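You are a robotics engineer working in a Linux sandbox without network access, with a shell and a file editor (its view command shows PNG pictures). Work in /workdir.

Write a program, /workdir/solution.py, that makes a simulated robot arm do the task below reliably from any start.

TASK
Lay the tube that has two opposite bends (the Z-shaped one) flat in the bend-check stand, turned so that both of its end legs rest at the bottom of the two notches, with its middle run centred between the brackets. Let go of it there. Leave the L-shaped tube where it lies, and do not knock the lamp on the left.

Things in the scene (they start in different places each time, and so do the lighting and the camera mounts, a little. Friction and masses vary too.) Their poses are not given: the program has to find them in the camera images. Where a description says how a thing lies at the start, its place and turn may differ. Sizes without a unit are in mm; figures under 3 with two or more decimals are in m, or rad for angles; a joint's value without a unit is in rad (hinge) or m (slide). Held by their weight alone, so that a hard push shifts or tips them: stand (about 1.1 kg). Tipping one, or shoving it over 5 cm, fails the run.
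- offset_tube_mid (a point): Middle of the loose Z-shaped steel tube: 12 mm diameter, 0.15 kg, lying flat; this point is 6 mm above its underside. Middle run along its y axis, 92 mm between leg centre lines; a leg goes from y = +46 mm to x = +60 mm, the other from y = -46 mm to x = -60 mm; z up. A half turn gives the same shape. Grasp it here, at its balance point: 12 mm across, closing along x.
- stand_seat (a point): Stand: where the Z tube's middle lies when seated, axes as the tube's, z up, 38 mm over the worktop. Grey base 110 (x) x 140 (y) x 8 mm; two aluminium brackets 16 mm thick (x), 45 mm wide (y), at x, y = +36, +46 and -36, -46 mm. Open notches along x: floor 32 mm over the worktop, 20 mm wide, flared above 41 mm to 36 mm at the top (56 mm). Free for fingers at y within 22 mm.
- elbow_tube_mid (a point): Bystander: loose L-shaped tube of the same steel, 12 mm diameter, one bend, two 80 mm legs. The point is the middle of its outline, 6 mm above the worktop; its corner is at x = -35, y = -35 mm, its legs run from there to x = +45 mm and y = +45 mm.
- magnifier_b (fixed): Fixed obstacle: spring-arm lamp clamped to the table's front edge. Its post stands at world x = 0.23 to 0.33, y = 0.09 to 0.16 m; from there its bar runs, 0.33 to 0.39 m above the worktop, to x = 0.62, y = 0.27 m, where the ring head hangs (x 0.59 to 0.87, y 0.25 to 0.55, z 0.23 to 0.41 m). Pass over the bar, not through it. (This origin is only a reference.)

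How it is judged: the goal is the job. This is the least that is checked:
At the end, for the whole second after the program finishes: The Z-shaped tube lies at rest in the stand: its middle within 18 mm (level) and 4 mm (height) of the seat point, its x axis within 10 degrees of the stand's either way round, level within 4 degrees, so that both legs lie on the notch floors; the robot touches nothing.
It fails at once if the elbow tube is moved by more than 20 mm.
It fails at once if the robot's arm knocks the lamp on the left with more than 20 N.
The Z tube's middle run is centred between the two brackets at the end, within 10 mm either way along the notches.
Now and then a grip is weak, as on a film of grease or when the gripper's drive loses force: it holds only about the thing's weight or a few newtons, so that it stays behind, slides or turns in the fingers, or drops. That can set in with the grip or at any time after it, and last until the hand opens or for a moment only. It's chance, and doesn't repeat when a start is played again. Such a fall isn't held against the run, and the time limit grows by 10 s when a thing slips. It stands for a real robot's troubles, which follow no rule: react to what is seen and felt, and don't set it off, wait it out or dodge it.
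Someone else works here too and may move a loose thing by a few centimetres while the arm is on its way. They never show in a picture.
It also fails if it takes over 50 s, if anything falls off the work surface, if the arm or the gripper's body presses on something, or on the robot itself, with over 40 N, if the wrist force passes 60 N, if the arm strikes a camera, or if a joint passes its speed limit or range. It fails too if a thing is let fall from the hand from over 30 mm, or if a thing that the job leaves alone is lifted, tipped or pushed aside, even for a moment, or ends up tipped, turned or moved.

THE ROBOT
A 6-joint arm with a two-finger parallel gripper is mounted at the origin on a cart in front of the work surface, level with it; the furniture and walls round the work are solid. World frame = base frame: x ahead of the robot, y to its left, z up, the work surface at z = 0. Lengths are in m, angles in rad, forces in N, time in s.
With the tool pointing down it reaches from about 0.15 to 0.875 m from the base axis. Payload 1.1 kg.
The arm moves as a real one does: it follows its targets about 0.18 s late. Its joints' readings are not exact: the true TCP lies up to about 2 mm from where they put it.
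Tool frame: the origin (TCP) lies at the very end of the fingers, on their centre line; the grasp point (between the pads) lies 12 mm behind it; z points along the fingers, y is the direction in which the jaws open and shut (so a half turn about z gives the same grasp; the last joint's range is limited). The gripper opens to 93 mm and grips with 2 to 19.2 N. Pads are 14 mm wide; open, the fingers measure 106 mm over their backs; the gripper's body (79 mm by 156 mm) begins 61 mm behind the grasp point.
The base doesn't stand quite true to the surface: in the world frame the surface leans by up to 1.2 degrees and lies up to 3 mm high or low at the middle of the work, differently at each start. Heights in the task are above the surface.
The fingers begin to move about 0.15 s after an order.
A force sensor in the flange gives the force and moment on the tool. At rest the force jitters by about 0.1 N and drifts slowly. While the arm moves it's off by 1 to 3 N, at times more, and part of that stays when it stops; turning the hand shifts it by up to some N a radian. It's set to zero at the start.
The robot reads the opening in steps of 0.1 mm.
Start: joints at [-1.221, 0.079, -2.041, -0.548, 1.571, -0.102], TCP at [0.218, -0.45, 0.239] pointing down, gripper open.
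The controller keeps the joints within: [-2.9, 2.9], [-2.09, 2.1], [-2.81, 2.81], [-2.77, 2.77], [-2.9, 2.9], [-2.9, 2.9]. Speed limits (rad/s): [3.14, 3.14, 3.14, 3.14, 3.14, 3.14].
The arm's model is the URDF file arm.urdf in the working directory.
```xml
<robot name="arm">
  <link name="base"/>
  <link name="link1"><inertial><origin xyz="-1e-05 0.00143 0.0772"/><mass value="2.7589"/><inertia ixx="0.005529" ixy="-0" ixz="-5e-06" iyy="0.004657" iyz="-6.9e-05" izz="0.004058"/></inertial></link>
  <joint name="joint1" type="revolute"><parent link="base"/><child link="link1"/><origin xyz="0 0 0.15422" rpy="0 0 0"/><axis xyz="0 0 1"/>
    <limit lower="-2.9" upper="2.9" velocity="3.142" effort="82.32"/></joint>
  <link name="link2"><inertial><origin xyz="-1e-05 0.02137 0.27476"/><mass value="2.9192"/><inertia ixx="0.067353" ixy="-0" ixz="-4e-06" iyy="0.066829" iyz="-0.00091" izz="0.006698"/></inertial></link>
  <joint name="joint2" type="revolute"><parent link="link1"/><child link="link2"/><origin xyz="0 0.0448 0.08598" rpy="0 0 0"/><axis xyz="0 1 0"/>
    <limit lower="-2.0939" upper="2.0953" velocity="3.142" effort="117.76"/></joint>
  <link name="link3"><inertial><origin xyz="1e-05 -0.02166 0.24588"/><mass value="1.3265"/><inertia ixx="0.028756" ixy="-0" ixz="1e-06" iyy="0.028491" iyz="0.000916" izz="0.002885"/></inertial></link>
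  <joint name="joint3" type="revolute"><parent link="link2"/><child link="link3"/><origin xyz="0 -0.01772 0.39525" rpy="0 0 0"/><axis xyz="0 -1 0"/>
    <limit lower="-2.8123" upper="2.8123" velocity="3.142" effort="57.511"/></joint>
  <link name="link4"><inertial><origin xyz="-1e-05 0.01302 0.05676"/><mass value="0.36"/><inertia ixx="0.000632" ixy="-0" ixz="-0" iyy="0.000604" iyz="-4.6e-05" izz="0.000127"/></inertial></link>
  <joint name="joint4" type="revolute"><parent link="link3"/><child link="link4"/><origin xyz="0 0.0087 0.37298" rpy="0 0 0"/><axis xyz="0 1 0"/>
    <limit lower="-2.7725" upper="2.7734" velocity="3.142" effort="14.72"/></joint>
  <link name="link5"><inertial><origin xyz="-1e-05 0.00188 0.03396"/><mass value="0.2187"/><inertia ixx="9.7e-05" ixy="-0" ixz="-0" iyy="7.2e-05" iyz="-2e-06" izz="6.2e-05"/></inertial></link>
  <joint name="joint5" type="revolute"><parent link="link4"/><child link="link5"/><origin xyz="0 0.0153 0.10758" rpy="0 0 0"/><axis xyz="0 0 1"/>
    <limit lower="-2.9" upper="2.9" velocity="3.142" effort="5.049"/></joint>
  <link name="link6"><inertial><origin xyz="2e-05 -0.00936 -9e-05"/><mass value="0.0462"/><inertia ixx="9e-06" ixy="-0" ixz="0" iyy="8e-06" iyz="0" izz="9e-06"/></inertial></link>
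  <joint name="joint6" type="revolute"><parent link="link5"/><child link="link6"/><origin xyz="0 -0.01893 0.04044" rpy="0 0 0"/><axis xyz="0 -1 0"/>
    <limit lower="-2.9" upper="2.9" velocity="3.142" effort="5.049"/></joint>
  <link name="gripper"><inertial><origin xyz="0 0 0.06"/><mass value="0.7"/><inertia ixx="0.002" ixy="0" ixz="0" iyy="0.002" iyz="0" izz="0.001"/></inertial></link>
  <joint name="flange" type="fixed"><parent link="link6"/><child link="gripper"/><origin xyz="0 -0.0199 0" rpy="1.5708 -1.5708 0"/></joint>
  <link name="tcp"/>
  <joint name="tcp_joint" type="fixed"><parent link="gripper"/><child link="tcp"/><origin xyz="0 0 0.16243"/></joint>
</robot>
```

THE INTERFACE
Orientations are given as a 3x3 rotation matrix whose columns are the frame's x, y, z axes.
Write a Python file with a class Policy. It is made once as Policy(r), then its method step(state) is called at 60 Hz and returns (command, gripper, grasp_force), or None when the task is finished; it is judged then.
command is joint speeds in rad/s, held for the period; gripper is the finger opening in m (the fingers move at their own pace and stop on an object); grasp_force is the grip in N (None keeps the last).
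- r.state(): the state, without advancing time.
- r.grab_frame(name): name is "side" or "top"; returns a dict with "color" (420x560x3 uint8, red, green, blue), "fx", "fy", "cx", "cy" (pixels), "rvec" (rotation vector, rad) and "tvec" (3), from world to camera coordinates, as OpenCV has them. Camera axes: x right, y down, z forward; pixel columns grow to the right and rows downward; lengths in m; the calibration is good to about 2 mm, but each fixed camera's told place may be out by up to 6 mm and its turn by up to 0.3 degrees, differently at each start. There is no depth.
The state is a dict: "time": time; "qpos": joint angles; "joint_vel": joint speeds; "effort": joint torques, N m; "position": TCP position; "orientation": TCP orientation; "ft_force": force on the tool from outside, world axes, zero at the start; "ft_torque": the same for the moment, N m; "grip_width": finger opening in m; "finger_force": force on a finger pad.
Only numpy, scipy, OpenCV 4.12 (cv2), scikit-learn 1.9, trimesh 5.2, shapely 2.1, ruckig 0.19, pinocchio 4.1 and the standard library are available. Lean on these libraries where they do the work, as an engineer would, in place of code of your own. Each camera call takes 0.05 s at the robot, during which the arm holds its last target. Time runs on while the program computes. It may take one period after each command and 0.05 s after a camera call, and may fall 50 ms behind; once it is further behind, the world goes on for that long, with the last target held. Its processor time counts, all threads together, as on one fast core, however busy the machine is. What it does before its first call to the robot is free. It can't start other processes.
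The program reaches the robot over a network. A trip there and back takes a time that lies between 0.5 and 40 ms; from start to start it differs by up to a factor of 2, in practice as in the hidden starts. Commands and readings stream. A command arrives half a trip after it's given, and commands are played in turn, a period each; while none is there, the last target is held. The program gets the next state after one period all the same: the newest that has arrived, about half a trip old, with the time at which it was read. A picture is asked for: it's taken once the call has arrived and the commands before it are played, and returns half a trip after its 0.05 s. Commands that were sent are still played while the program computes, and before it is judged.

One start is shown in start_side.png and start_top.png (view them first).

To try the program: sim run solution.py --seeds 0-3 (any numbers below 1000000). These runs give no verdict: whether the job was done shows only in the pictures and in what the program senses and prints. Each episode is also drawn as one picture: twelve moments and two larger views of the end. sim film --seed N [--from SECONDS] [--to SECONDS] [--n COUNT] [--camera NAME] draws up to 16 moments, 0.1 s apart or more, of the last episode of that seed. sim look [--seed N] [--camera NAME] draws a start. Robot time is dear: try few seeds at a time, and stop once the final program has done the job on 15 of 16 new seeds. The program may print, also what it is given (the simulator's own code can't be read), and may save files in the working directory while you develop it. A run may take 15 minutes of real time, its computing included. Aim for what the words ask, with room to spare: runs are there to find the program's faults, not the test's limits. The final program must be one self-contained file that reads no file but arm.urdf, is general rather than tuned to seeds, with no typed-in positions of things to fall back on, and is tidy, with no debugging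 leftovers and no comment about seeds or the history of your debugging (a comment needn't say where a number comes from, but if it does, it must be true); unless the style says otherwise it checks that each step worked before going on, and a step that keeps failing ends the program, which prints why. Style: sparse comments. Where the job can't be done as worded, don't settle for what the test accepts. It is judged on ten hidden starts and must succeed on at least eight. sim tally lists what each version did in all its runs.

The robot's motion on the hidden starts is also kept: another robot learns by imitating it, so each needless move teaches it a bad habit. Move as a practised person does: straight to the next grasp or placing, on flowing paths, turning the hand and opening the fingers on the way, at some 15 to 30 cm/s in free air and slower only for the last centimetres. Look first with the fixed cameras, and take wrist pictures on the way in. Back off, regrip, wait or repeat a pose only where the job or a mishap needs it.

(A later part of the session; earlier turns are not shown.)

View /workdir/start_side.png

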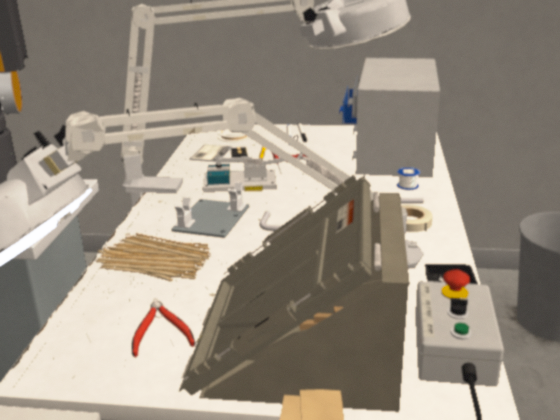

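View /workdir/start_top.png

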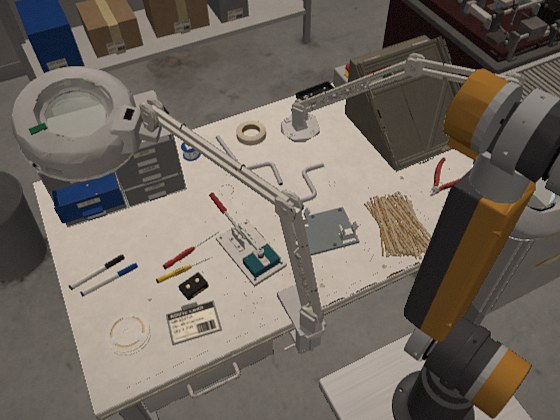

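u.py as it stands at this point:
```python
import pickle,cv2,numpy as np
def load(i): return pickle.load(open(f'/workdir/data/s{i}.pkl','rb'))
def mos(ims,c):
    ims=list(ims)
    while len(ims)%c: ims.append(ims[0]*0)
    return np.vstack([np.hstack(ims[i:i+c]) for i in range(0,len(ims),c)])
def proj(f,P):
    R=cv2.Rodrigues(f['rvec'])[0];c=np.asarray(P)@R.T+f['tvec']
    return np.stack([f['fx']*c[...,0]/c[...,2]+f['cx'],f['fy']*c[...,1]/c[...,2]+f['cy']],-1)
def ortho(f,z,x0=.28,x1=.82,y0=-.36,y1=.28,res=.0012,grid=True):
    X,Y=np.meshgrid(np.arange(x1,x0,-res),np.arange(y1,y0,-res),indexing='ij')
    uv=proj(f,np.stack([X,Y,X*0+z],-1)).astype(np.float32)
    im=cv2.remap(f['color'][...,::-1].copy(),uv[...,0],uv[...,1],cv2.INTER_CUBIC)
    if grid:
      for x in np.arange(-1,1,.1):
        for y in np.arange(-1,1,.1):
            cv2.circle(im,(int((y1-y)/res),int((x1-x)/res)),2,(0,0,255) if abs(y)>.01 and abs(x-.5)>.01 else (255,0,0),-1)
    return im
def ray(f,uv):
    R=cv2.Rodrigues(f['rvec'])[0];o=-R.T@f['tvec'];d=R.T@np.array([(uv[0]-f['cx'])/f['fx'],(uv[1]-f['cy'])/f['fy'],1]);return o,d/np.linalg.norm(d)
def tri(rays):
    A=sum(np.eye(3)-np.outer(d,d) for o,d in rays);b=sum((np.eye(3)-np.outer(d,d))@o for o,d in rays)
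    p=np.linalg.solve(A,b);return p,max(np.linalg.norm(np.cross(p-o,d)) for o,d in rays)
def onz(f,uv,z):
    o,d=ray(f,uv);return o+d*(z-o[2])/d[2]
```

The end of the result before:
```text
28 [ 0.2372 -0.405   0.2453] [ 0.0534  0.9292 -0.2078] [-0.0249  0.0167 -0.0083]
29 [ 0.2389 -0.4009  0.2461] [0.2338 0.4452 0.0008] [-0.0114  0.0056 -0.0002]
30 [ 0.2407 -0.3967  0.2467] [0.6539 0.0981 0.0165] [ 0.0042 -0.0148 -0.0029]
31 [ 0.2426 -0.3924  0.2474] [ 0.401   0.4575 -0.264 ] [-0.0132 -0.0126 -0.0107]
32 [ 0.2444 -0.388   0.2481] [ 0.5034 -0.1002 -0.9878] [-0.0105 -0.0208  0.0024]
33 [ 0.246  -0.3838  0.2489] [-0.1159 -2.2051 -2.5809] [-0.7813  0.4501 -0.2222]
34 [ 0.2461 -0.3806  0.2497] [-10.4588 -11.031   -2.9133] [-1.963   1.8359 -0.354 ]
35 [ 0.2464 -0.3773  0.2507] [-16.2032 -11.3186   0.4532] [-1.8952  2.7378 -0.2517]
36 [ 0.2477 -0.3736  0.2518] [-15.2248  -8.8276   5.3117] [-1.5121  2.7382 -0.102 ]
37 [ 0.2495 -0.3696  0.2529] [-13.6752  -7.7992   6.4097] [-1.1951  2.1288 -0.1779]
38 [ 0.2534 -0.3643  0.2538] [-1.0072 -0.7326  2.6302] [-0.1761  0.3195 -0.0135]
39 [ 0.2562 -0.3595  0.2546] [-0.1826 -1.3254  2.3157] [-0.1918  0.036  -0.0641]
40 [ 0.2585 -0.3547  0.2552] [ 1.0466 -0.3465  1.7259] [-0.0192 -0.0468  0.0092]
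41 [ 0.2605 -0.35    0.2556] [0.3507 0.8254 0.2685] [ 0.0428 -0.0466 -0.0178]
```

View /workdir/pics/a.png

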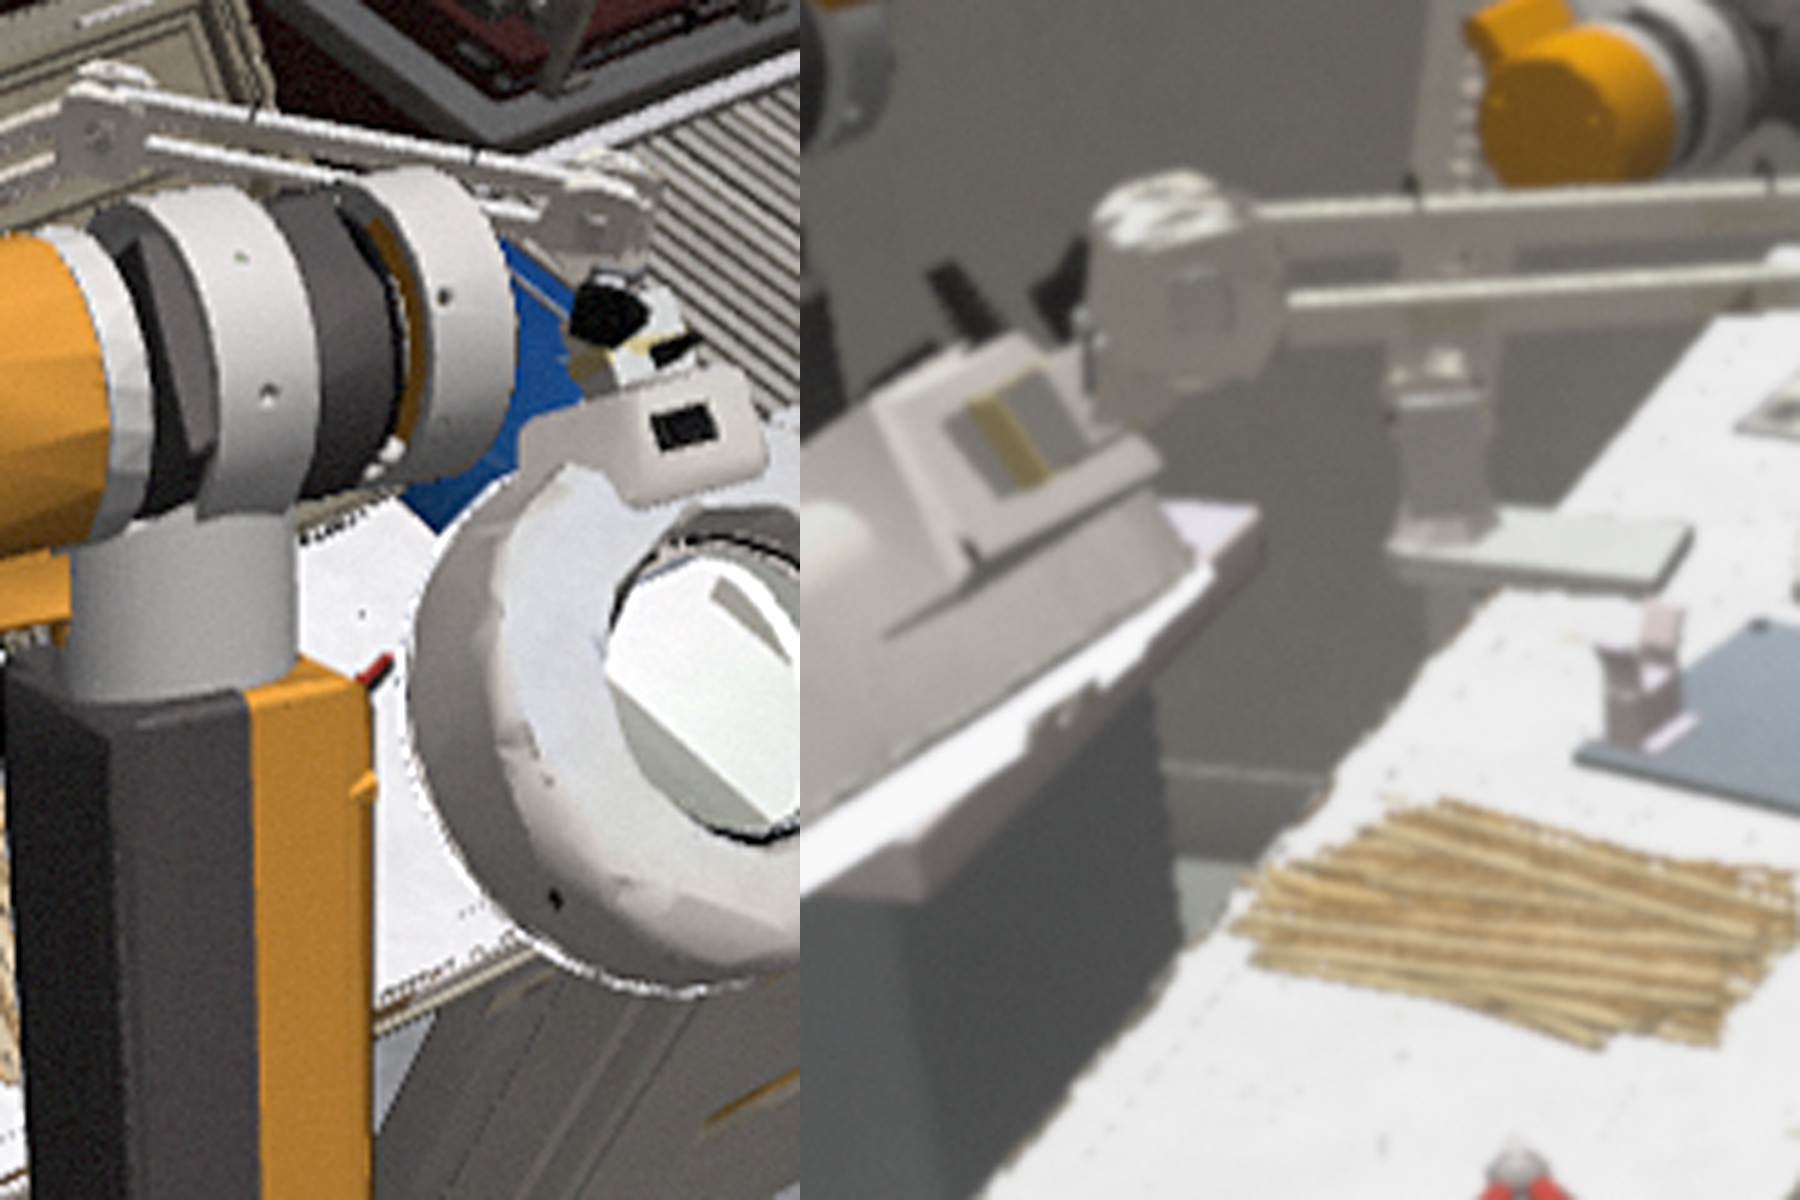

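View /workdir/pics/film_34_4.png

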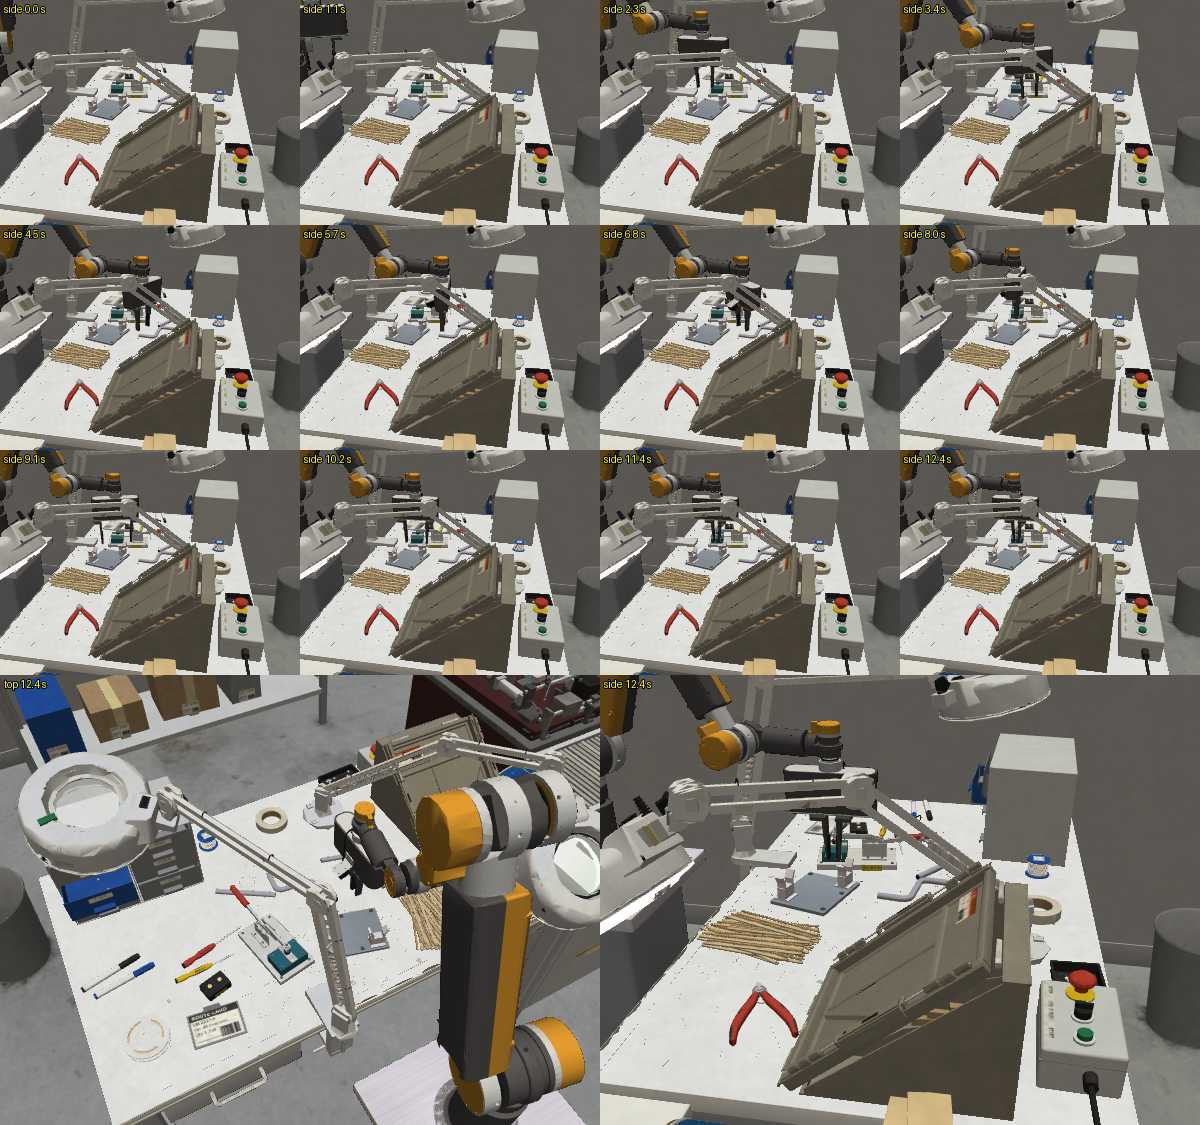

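```bash
cd /workdir; python - <<'E'
from u import *
np.set_printoptions(precision=4,suppress=True,linewidth=150)
ims=[]
for i in (3,4,24,25,13,20):
    d=load(i);ims.append(cv2.convertScaleAbs(cv2.resize(d['top']['color'][120:270,205:365,::-1],None,fx=4,fy=4,interpolation=cv2.INTER_NEAREST),alpha=1.25))
cv2.imwrite('pics/a.png',mos(ims,3))
# lamp B bar cross profile and end points
def prof(f,a,b):
    a,b=proj(f,np.array([a,b]));t=(b-a)/np.linalg.norm(b-a);n=np.array([-t[1],t[0]])
    o=np.arange(-16,16.1,1);P=(a+np.linspace(0.15,.85,80)[:,None]*(b-a))[:,None]+o[None,:,None]*n
    P=P.astype(np.float32);return np.median(cv2.remap(f['color'],P[...,0],P[...,1],1).mean(2),0)
for i in range(10):
    p=prof(load(i)['top'],(.30,.137,.368),(.58,.255,.368));print((p/p[-1]*100).astype(int))
d=load(5)
for z in(.34,.368,.39):print(onz(d['top'],np.array((410,290))/2.5-.3,z),onz(d['top'],np.array((745,510))/2.5-.3,z))
print(tri([ray(d['top'],np.array((762,275))/2.5),ray(d['side'],np.array((985,500))/2.5)]))
print(tri([ray(d['top'],np.array((792,785))/2.5),ray(d['side'],np.array((335,350))/2.5)]))
for i in range(4):
    print([np.median(load(i)[n]['color'][a:a+10,b:b+10].reshape(-1,3),0) for n,a,b in(('top',165,335),('top',300,100),('side',300,120),('side',190,160))])
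E
```

View /workdir/pics/a.png

```text
[ 99  99  99  99  98  97  98  98  99  94  77  55  54  56  75  87  86  83  64  55  54  70  86  87  87  83  83  98 100 100 100 100 100]
[ 99  99  96  75  46  45  62  87  91  90  72  46  45  57  83  90  91  86  81  91 100 100  99  99  99  99  99 100 100 100 100 100 100]
[100 100 100 100 100 100 100 100 100  92  68  64  61  72  87  89  87  72  64  64  78  89  90  90  87  85  98 100 100 100 100 100 100]
[ 99  99  99  99  89  72  51  51  47  71  84  81  76  49  53  51  74  85  87  84  79  80  93  99  99  99  99  98  99  99  99 100 100]
[ 98  98  96  83  53  46  50  79  97  96  91  57  45  44  75  96  98  97  86  87  99 100  99  99  99  99  99  99  99  99 100 100 100]
[ 98  98  98  98  98  98  98  97  85  61  45  41  65  94  93  91  58  46  43  76  96  98  93  89  90  98  99 100 100  99 100 100 100]
[ 99  99  99  99  99  99 100  93  70  48  49  74  97  98  89  58  48  55  85  98  98  95  82  80  96  98  97  98 100 100 100 100 100]
[ 98  98  99  99  99  99  95  72  50  48  54  84  96  93  86  52  46  47  75  96  97  96  90  90  98 100  99  99  99  99 100 100 100]
[ 98  98  99  98  99  99  99  91  65  42  41  59  88  92  91  67  42  40  60  88  92  92  83  84  99 100  99  99  99  99  99  99 100]
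[ 99  99  99  99  99  99  87  52  42  45  78  98  98  85  49  40  52  89  98  98  91  84  94  99  99 100 100  99 100 100 100 100 100]
[0.6453 0.2561 0.34  ] [0.3222 0.1269 0.34  ]
[0.6121 0.2615 0.368 ] [0.3022 0.1375 0.368 ]
[0.586  0.2657 0.39  ] [0.2864 0.1458 0.39  ]
(array([ 0.7966, -0.1413,  0.0843]), np.float64(0.0078849858903342))
(array([0.244 , 0.13  , 0.0814]), np.float64(0.005124237767456465))
[array([177., 171., 164.]), array([180., 173., 166.]), array([241., 237., 231.]), array([240. , 236.5, 231. ])]
[array([172.5, 165. , 152.5]), array([174., 166., 152.]), array([240., 232., 219.]), array([238., 229., 216.])]
[array([178., 172., 167.]), array([178., 175., 173.]), array([240., 237., 231.]), array([238., 235., 228.])]
[array([183., 176., 173.]), array([181.5, 174. , 171. ]), array([241., 236., 230.]), array([242., 238., 232.])]
```

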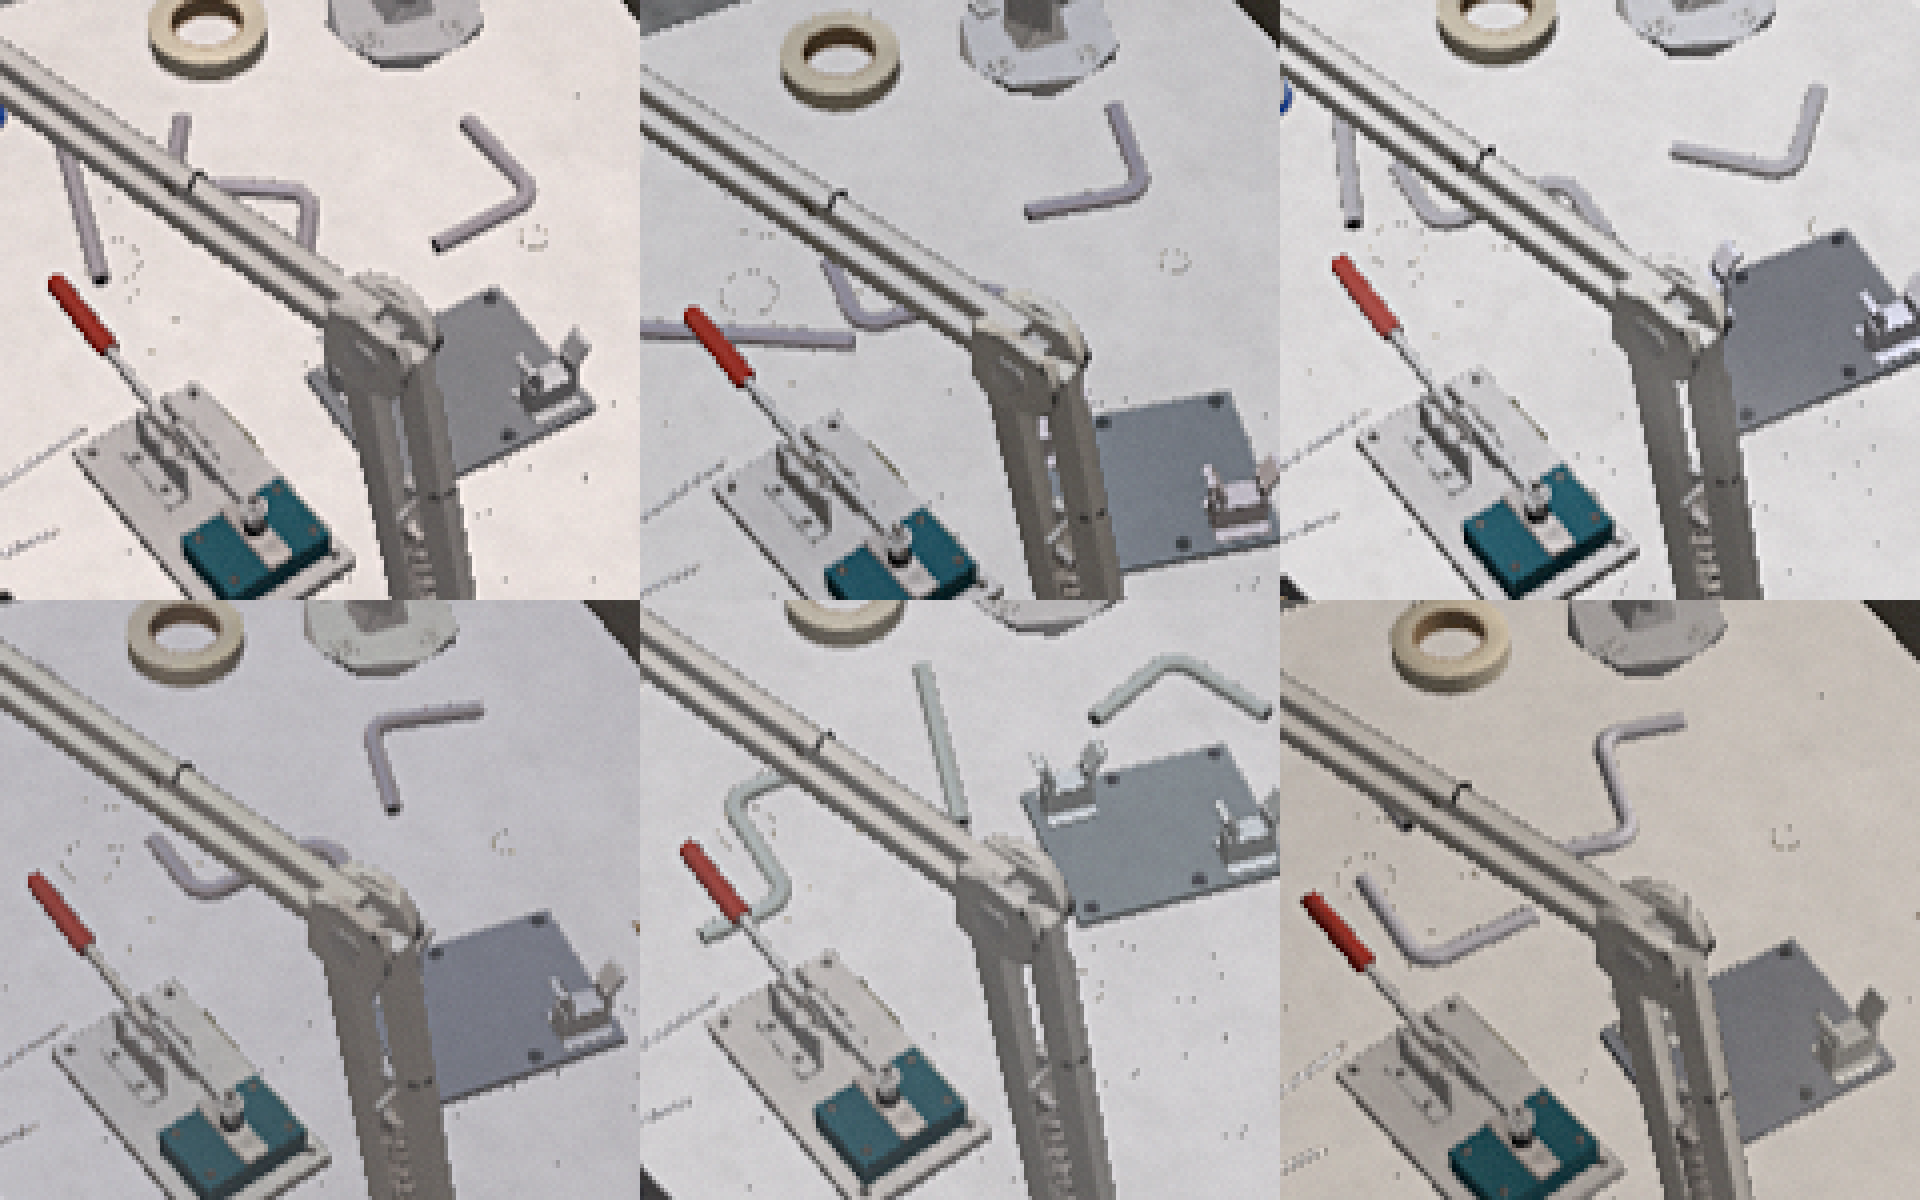

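```bash
cd /workdir; cat > geo.py <<'E'
from u import *
import pinocchio as pin
np.set_printoptions(precision=4,suppress=True,linewidth=150)
M=pin.buildModelFromUrdf('arm.urdf');D=M.createData();F=M.getFrameId('tcp')
log,sh=pickle.load(open('data/ex4.pkl','rb'))
ARM=[(2,(0,.021,.08),(0,.021,.31),.045),(2,(0,.02,.395),(0,-.075,.395),.052),(3,(0,-.022,.06),(0,-.022,.33),.035),(4,(0,.015,0),(0,-.04,0),.037),(4,(0,.015,.03),(0,.015,.11),.024),(6,(0,.02,0),(0,-.02,0),.022)]
HAND=[((0,-.055,-.095),(0,.055,-.095),.024),((0,-.055,-.122),(0,.055,-.122),.024),((-.03,0,-.085),(-.048,0,-.085),.018)]
OB=[([(.244,.13,.08),(.30,.137,.368)],.019),([(.30,.137,.368),(.612,.262,.368)],.016),([(.295,.13,.368)]*2,.024),
([(.79,-.143,.0),(.79,-.143,.07)],.022),([(.79,-.143,.085),(.574,-.309,.31)],.011),([(.775,-.155,.06),(.574,-.309,.272)],.011),([(.574,-.309,.296),(.405,-.436,.309)],.028),([(.44,.152,.055),(.57,.172,.058)],.006),([(.575,.172,.06),(.625,.18,.068)],.007),
([(.534,-.292,0),(.788,-.286,0),(.534,-.292,.03),(.755,-.28,.2),(.788,-.286,.19),(.53,-.56,0),(.79,-.56,0),(.53,-.56,.03),(.755,-.56,.2)],0),
([(.555,.206,.012),(.568,.119,.012),(.411,.095,.012),(.398,.182,.012)],0)]
def draw(im,f,P,r,k,col):
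    P=np.array(P,float);uv=(proj(f,P)+.5)*k;o=ray(f,(0,0))[0];rr=r*f['fx']/np.linalg.norm(P-o,axis=1)*k
    t=np.linspace(0,6.28,24);pts=(uv[:,None]+rr[:,None,None]*np.c_[np.cos(t),np.sin(t)]).reshape(-1,2)
    cv2.polylines(im,[cv2.convexHull(pts.astype(np.int32))],True,col,1)
ims=[]
for i in (2,5):
  s=sh[i];pin.framesForwardKinematics(M,D,s['st']['qpos'])
  for n in('top','side'):
    f=s[n];k=2.5;im=cv2.resize(f['color'][...,::-1],None,fx=k,fy=k,interpolation=cv2.INTER_CUBIC)
    for j,a,b,r in ARM: draw(im,f,[D.oMi[j].act(np.array(p)) for p in(a,b)],r,k,(0,255,0))
    for a,b,r in HAND: draw(im,f,[D.oMf[F].act(np.array(p)) for p in(a,b)],r,k,(0,255,255))
    for P,r in OB: draw(im,f,P,r,k,(255,0,255))
    ims.append(im[:850,400:] if n=='top' else im[:850,:1000])
cv2.imwrite('pics/a.png',mos(ims,2))
for s in sh:
  pin.framesForwardKinematics(M,D,s['st']['qpos']);T=D.oMf[F];rays=[];out=[]
  for n in('top','side'):
    f=s[n];c=f['color'].astype(float);m=((c[...,0]-c[...,2])/(c[...,0]+10)>.42).astype(np.uint8)
    p=proj(f,T.act(np.array([0,0,-.228])));nl,lab,stats,cen=cv2.connectedComponentsWithStats(m);j=1+np.argmin(np.linalg.norm(cen[1:]-p,axis=1))
    rays.append(ray(f,cen[j]));out+=[cen[j]-p,stats[j,4]*(np.linalg.norm(ray(f,p)[0]-T.act(np.array([0,0,-.228])))/f['fx'])**2*1e6]
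  p,e=tri(rays);print(out,D.oMi[5].actInv(p),e)
print(D.oMi[5].actInv(T.translation))
E
python geo.py
```

View /workdir/pics/a.png

```text
[array([1.1359, 5.843 ]), np.float64(1356.658006835527), array([-4.5402, -1.3757]), np.float64(1016.6495571706498)] [0.0026 0.026  0.0274] 0.0022694002868138352
[array([1.3253, 5.1308]), np.float64(1315.9528974456523), array([-5.0132, -1.2863]), np.float64(1051.4373239918914)] [0.0024 0.0257 0.0285] 0.0023131055511952316
[array([1.3355, 5.1086]), np.float64(1307.5013273392958), array([-5.0001, -1.2481]), np.float64(1076.7540201161078)] [0.0023 0.0257 0.0285] 0.00229323580988528
[array([1.2285, 5.0632]), np.float64(1285.1626360464277), array([-4.9956, -1.2863]), np.float64(1076.8425647077074)] [0.0025 0.0257 0.0285] 0.0022101237049704844
[array([1.3549, 5.9485]), np.float64(1258.23666558595), array([-5.2187, -1.4683]), np.float64(1058.2596046961696)] [0.0038 0.0263 0.027 ] 0.001993671162222304
[array([1.4293, 5.9253]), np.float64(1261.038329996164), array([-5.2684, -1.4408]), np.float64(1058.5129531848027)] [0.0036 0.0263 0.027 ] 0.001972578371346659
[array([1.3785, 5.942 ]), np.float64(1264.332354581867), array([-5.1655, -1.3787]), np.float64(1055.6732622253173)] [0.0037 0.0262 0.0272] 0.0019977223804867497
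[ 0.     -0.2013  0.0404]
```

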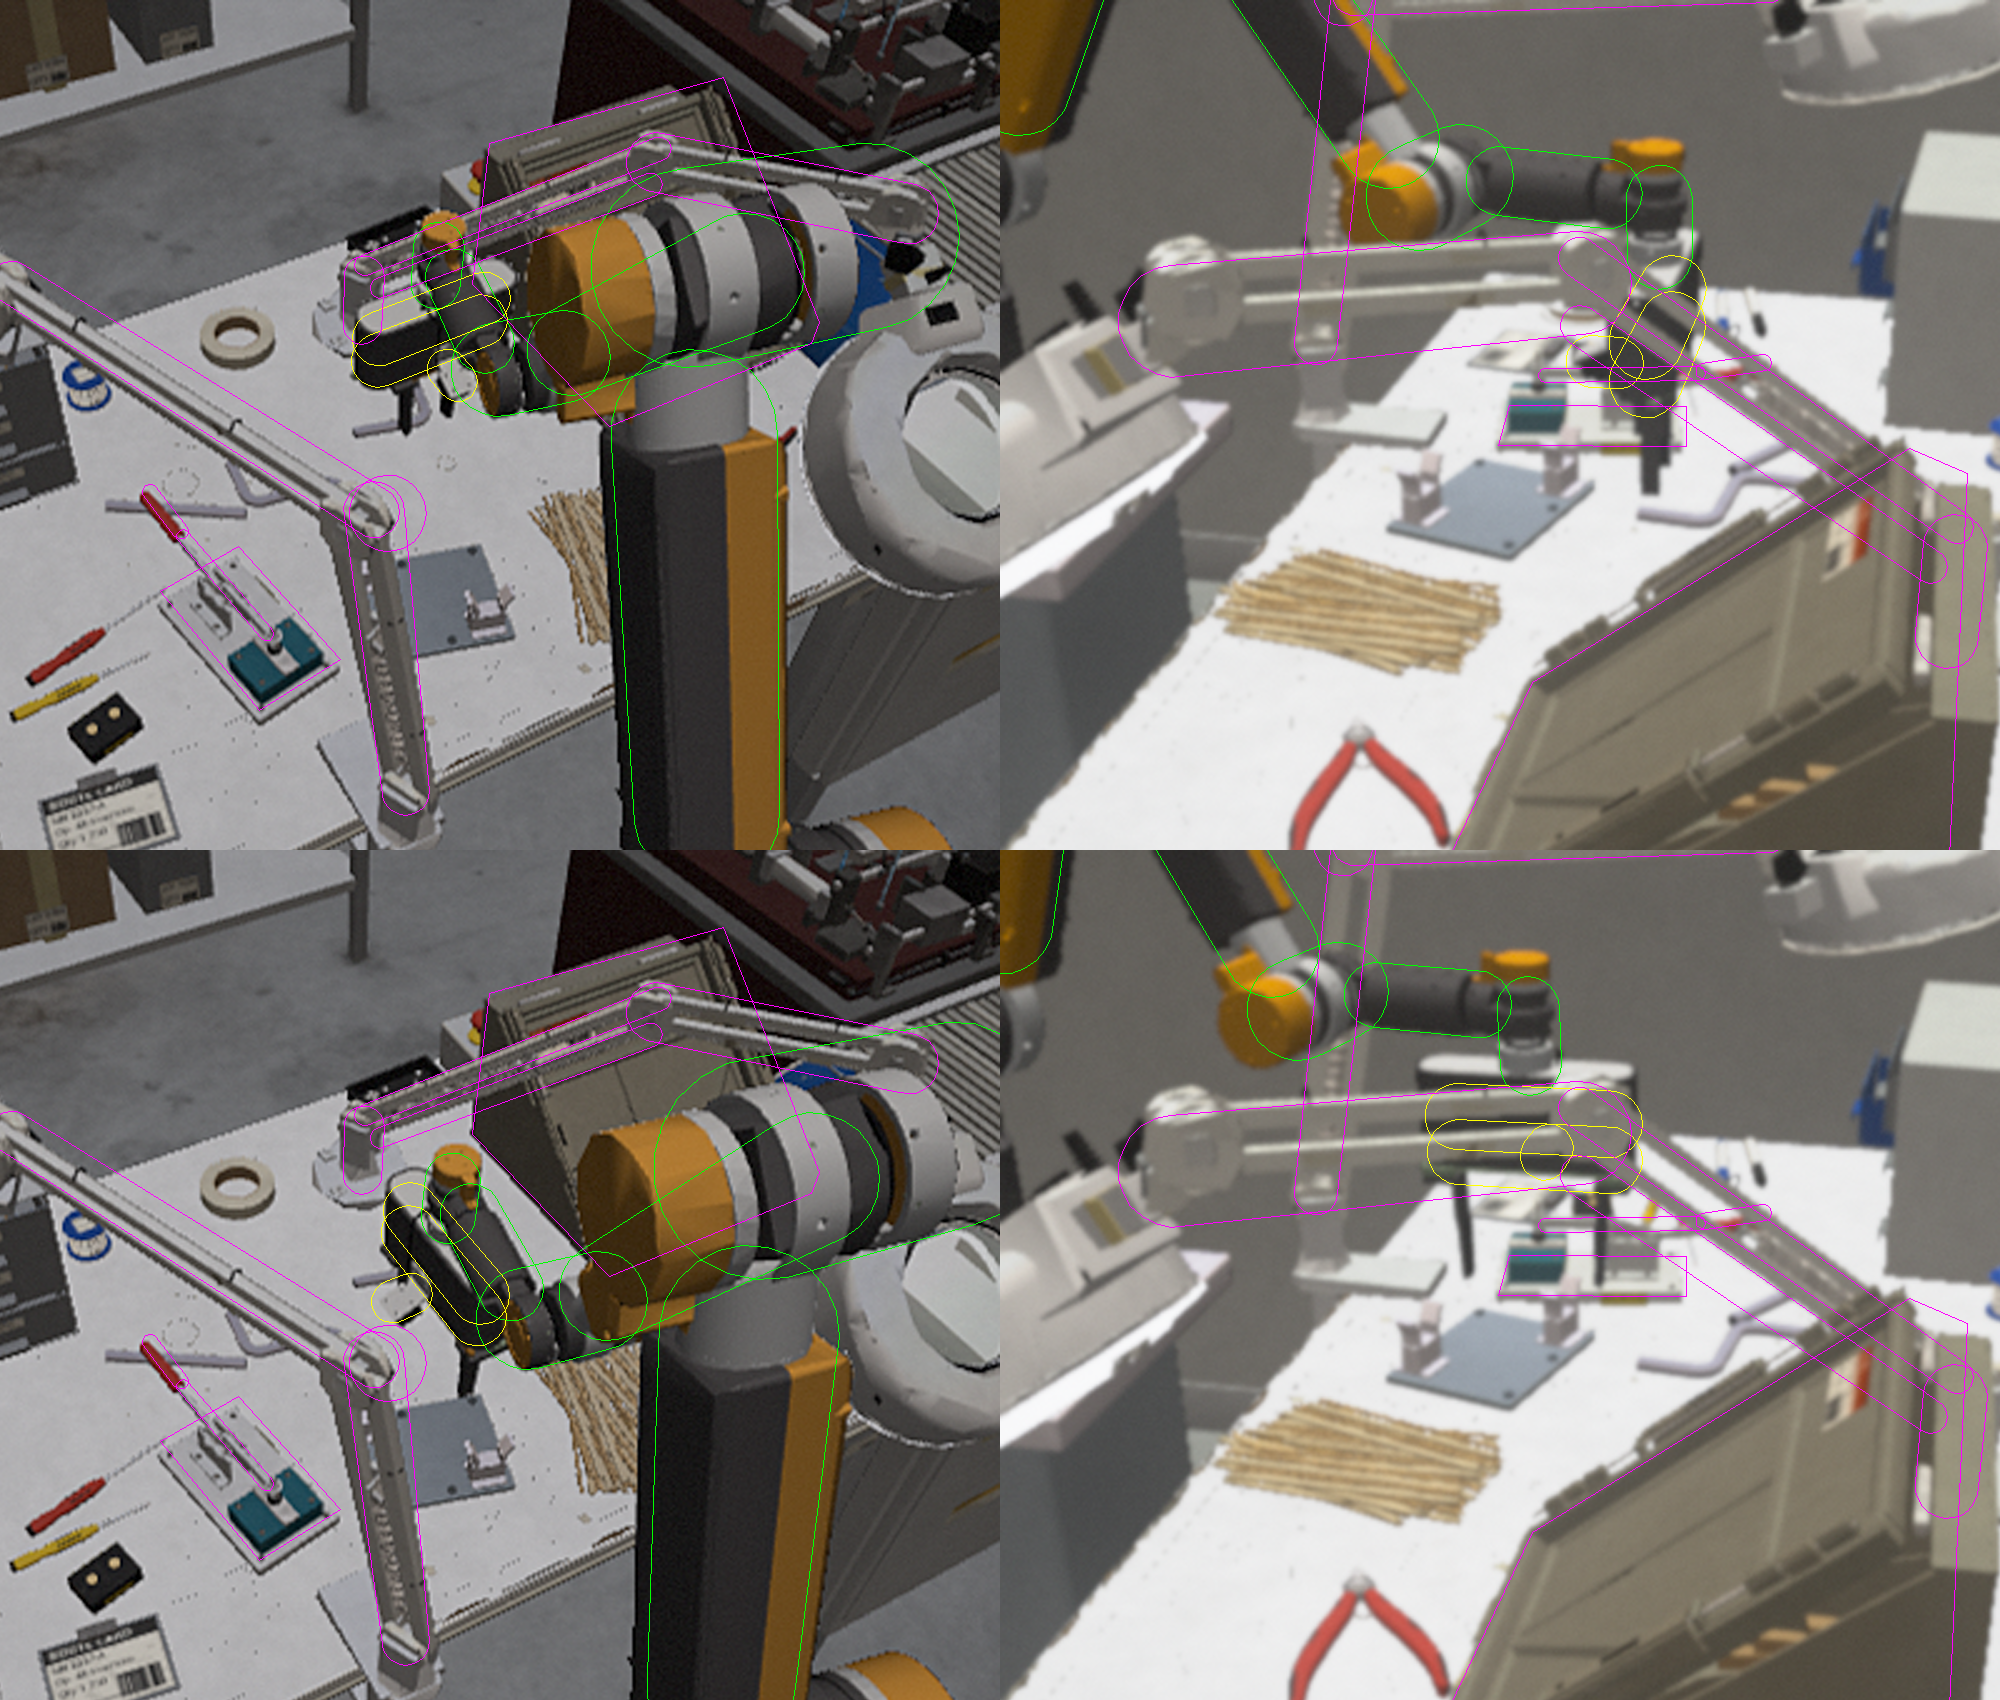

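```bash
cd /workdir; cat > avg.py <<'E'
from u import *
D=[load(i) for i in range(32)]
def plane(a,b,s0,s1,z1,res=.001):
    a=np.array(a);b=np.array(b);t=(b-a)/np.linalg.norm(b-a);print(t)
    Z,S=np.meshgrid(np.arange(z1,0,-res),np.arange(s0,s1,res),indexing='ij')
    P=np.stack([a[0]+t[0]*S,a[1]+t[1]*S,Z],-1);out=[]
    for n in('top','side'):
        im=np.median([cv2.remap(d[n]['color'][...,::-1].copy(),*np.moveaxis(proj(d[n],P).astype(np.float32),-1,0),1) for d in D],0).astype(np.uint8)
        for s in np.arange(-1,1,.05):
            for z in np.arange(0,.5,.05): cv2.circle(im,(int(round((s-s0)/res)),int(round((z1-z)/res))),2,(0,0,255) if abs(s)>.01 else (255,0,0),-1)
        out.append(im)
    return np.hstack(out)
cv2.imwrite('pics/a.png',np.vstack([plane((.788,-.143),(.574,-.309),-.1,.6,.4,.0007),plane((.28,.128),(.612,.262),-.1,.6,.45,.0007),plane((.43,.148),(.625,.18),-.07,.28,.12,.00035)[:,:2000]]))
E
python avg.py
cat > fing.py <<'E'
from u import *
import pinocchio as pin
from scipy.optimize import least_squares
np.set_printoptions(precision=4,suppress=True,linewidth=150)
M=pin.buildModelFromUrdf('arm.urdf');D=M.createData();F=M.getFrameId('tcp')
def sd(P,H):
    e=np.roll(H,-1,0)-H;n=np.c_[e[:,1],-e[:,0]]/np.linalg.norm(e,axis=1)[:,None];return ((P[:,None]-H)*n).sum(2).max(1)
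def prep(s,n,bg):
    f=s[n];st=s['st'];c=proj(f,st['position']);g=f['color'].mean(2);b=bg[n]['color'].mean(2);w=st['grip_width']
    V,U=np.mgrid[:420,:560];m=np.zeros_like(g,bool)
    for sg in(1,-1):
        t=proj(f,st['position']+st['orientation']@[0,sg*(w/2+.003),-.002]);m|=np.hypot(U-t[0],V-t[1])<8
    m&=b>(140 if n=='top' else 190)
    return f,st,np.c_[U[m],V[m]].astype(float),np.clip((b[m]-g[m])/(b[m]-(22 if n=='top' else 55)),0,1),n
def res(o,sh,x):
    from scipy.special import ndtr
    f,st,P,a,n=o;w=st['grip_width']/2;al=1
    for sg in(1,-1):
        V=np.array([(i*hx,sg*(w+j*th),z) for hx,th,z in((x[0],x[1],0),(x[0]+.002,x[2],-.05)) for i in(1,-1) for j in(0,1)])
        uv=proj(f,st['position']+V@st['orientation'].T)+sh;H=uv[cv2.convexHull(uv.astype(np.float32),returnPoints=False)[:,0]]
        al=al*(1-ndtr(-sd(P,H)/(x[3] if n=='top' else x[4])))
    return 1-al-a
def cap(s,n):
    f=s[n];pin.framesForwardKinematics(M,D,s['st']['qpos']);c=f['color'].astype(float);m=((c[...,0]-c[...,2])/(c[...,0]+10)>.42).astype(np.uint8)
    p=proj(f,D.oMi[5].act(np.array([0,.027,.036])));nl,lab,stats,cen=cv2.connectedComponentsWithStats(m);j=1+np.argmin(np.linalg.norm(cen[1:]-p,axis=1));return cen[j],D.oMi[5].copy()
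if __name__=='__main__':
  log,sh=pickle.load(open('data/ex4.pkl','rb'));bg=load(4)
  O=[prep(s,n,bg) for s in sh[:6] for n in('top','side')]
  r=least_squares(lambda x:np.concatenate([res(o,x[5+2*i:7+2*i],x) for i,o in enumerate(O)]),np.r_[.007,.005,.01,.5,1,[1,4,-2,1]*6],x_scale=np.r_[[.002]*3,[1]*26],loss='soft_l1',f_scale=.15)
  print(r.x[:5]);S=r.x[5:].reshape(-1,2,2);print(S.reshape(-1,4))
  for s,d in zip(sh,S):
    p,e=tri([ray(s[n],cap(s,n)[0]-k) for n,k in zip(('top','side'),d)]);print(cap(s,'top')[1].actInv(p),e)
E
python fing.py
```

View /workdir/pics/a.png

```text
[-0.79014681 -0.61291762]
[0.92731642 0.37427831]
[0.98680116 0.1619366 ]
[0.0056 0.0061 0.0083 0.4101 1.135 ]
[[ 0.3398  4.2429 -1.8789 -0.0994]
 [ 0.5245  3.8595 -1.6567  0.1097]
 [ 0.5169  3.8561 -1.7021  0.2558]
 [ 0.5126  3.9352 -1.5829  0.1165]
 [ 0.5251  4.0974 -2.3003 -0.1685]
 [ 0.5515  4.4978 -1.8873 -0.1941]]
[0.0003 0.0279 0.0348] 0.00036175756732807177
[0.0004 0.0283 0.0343] 1.4391702397521956e-05
[0.0004 0.0284 0.0344] 0.00010023155589141983
[0.0004 0.0284 0.0344] 0.00018811314676082022
[0.0011 0.028  0.0342] 0.00034347435248263225
[0.0006 0.0284 0.0342] 0.0002866762380415524
```

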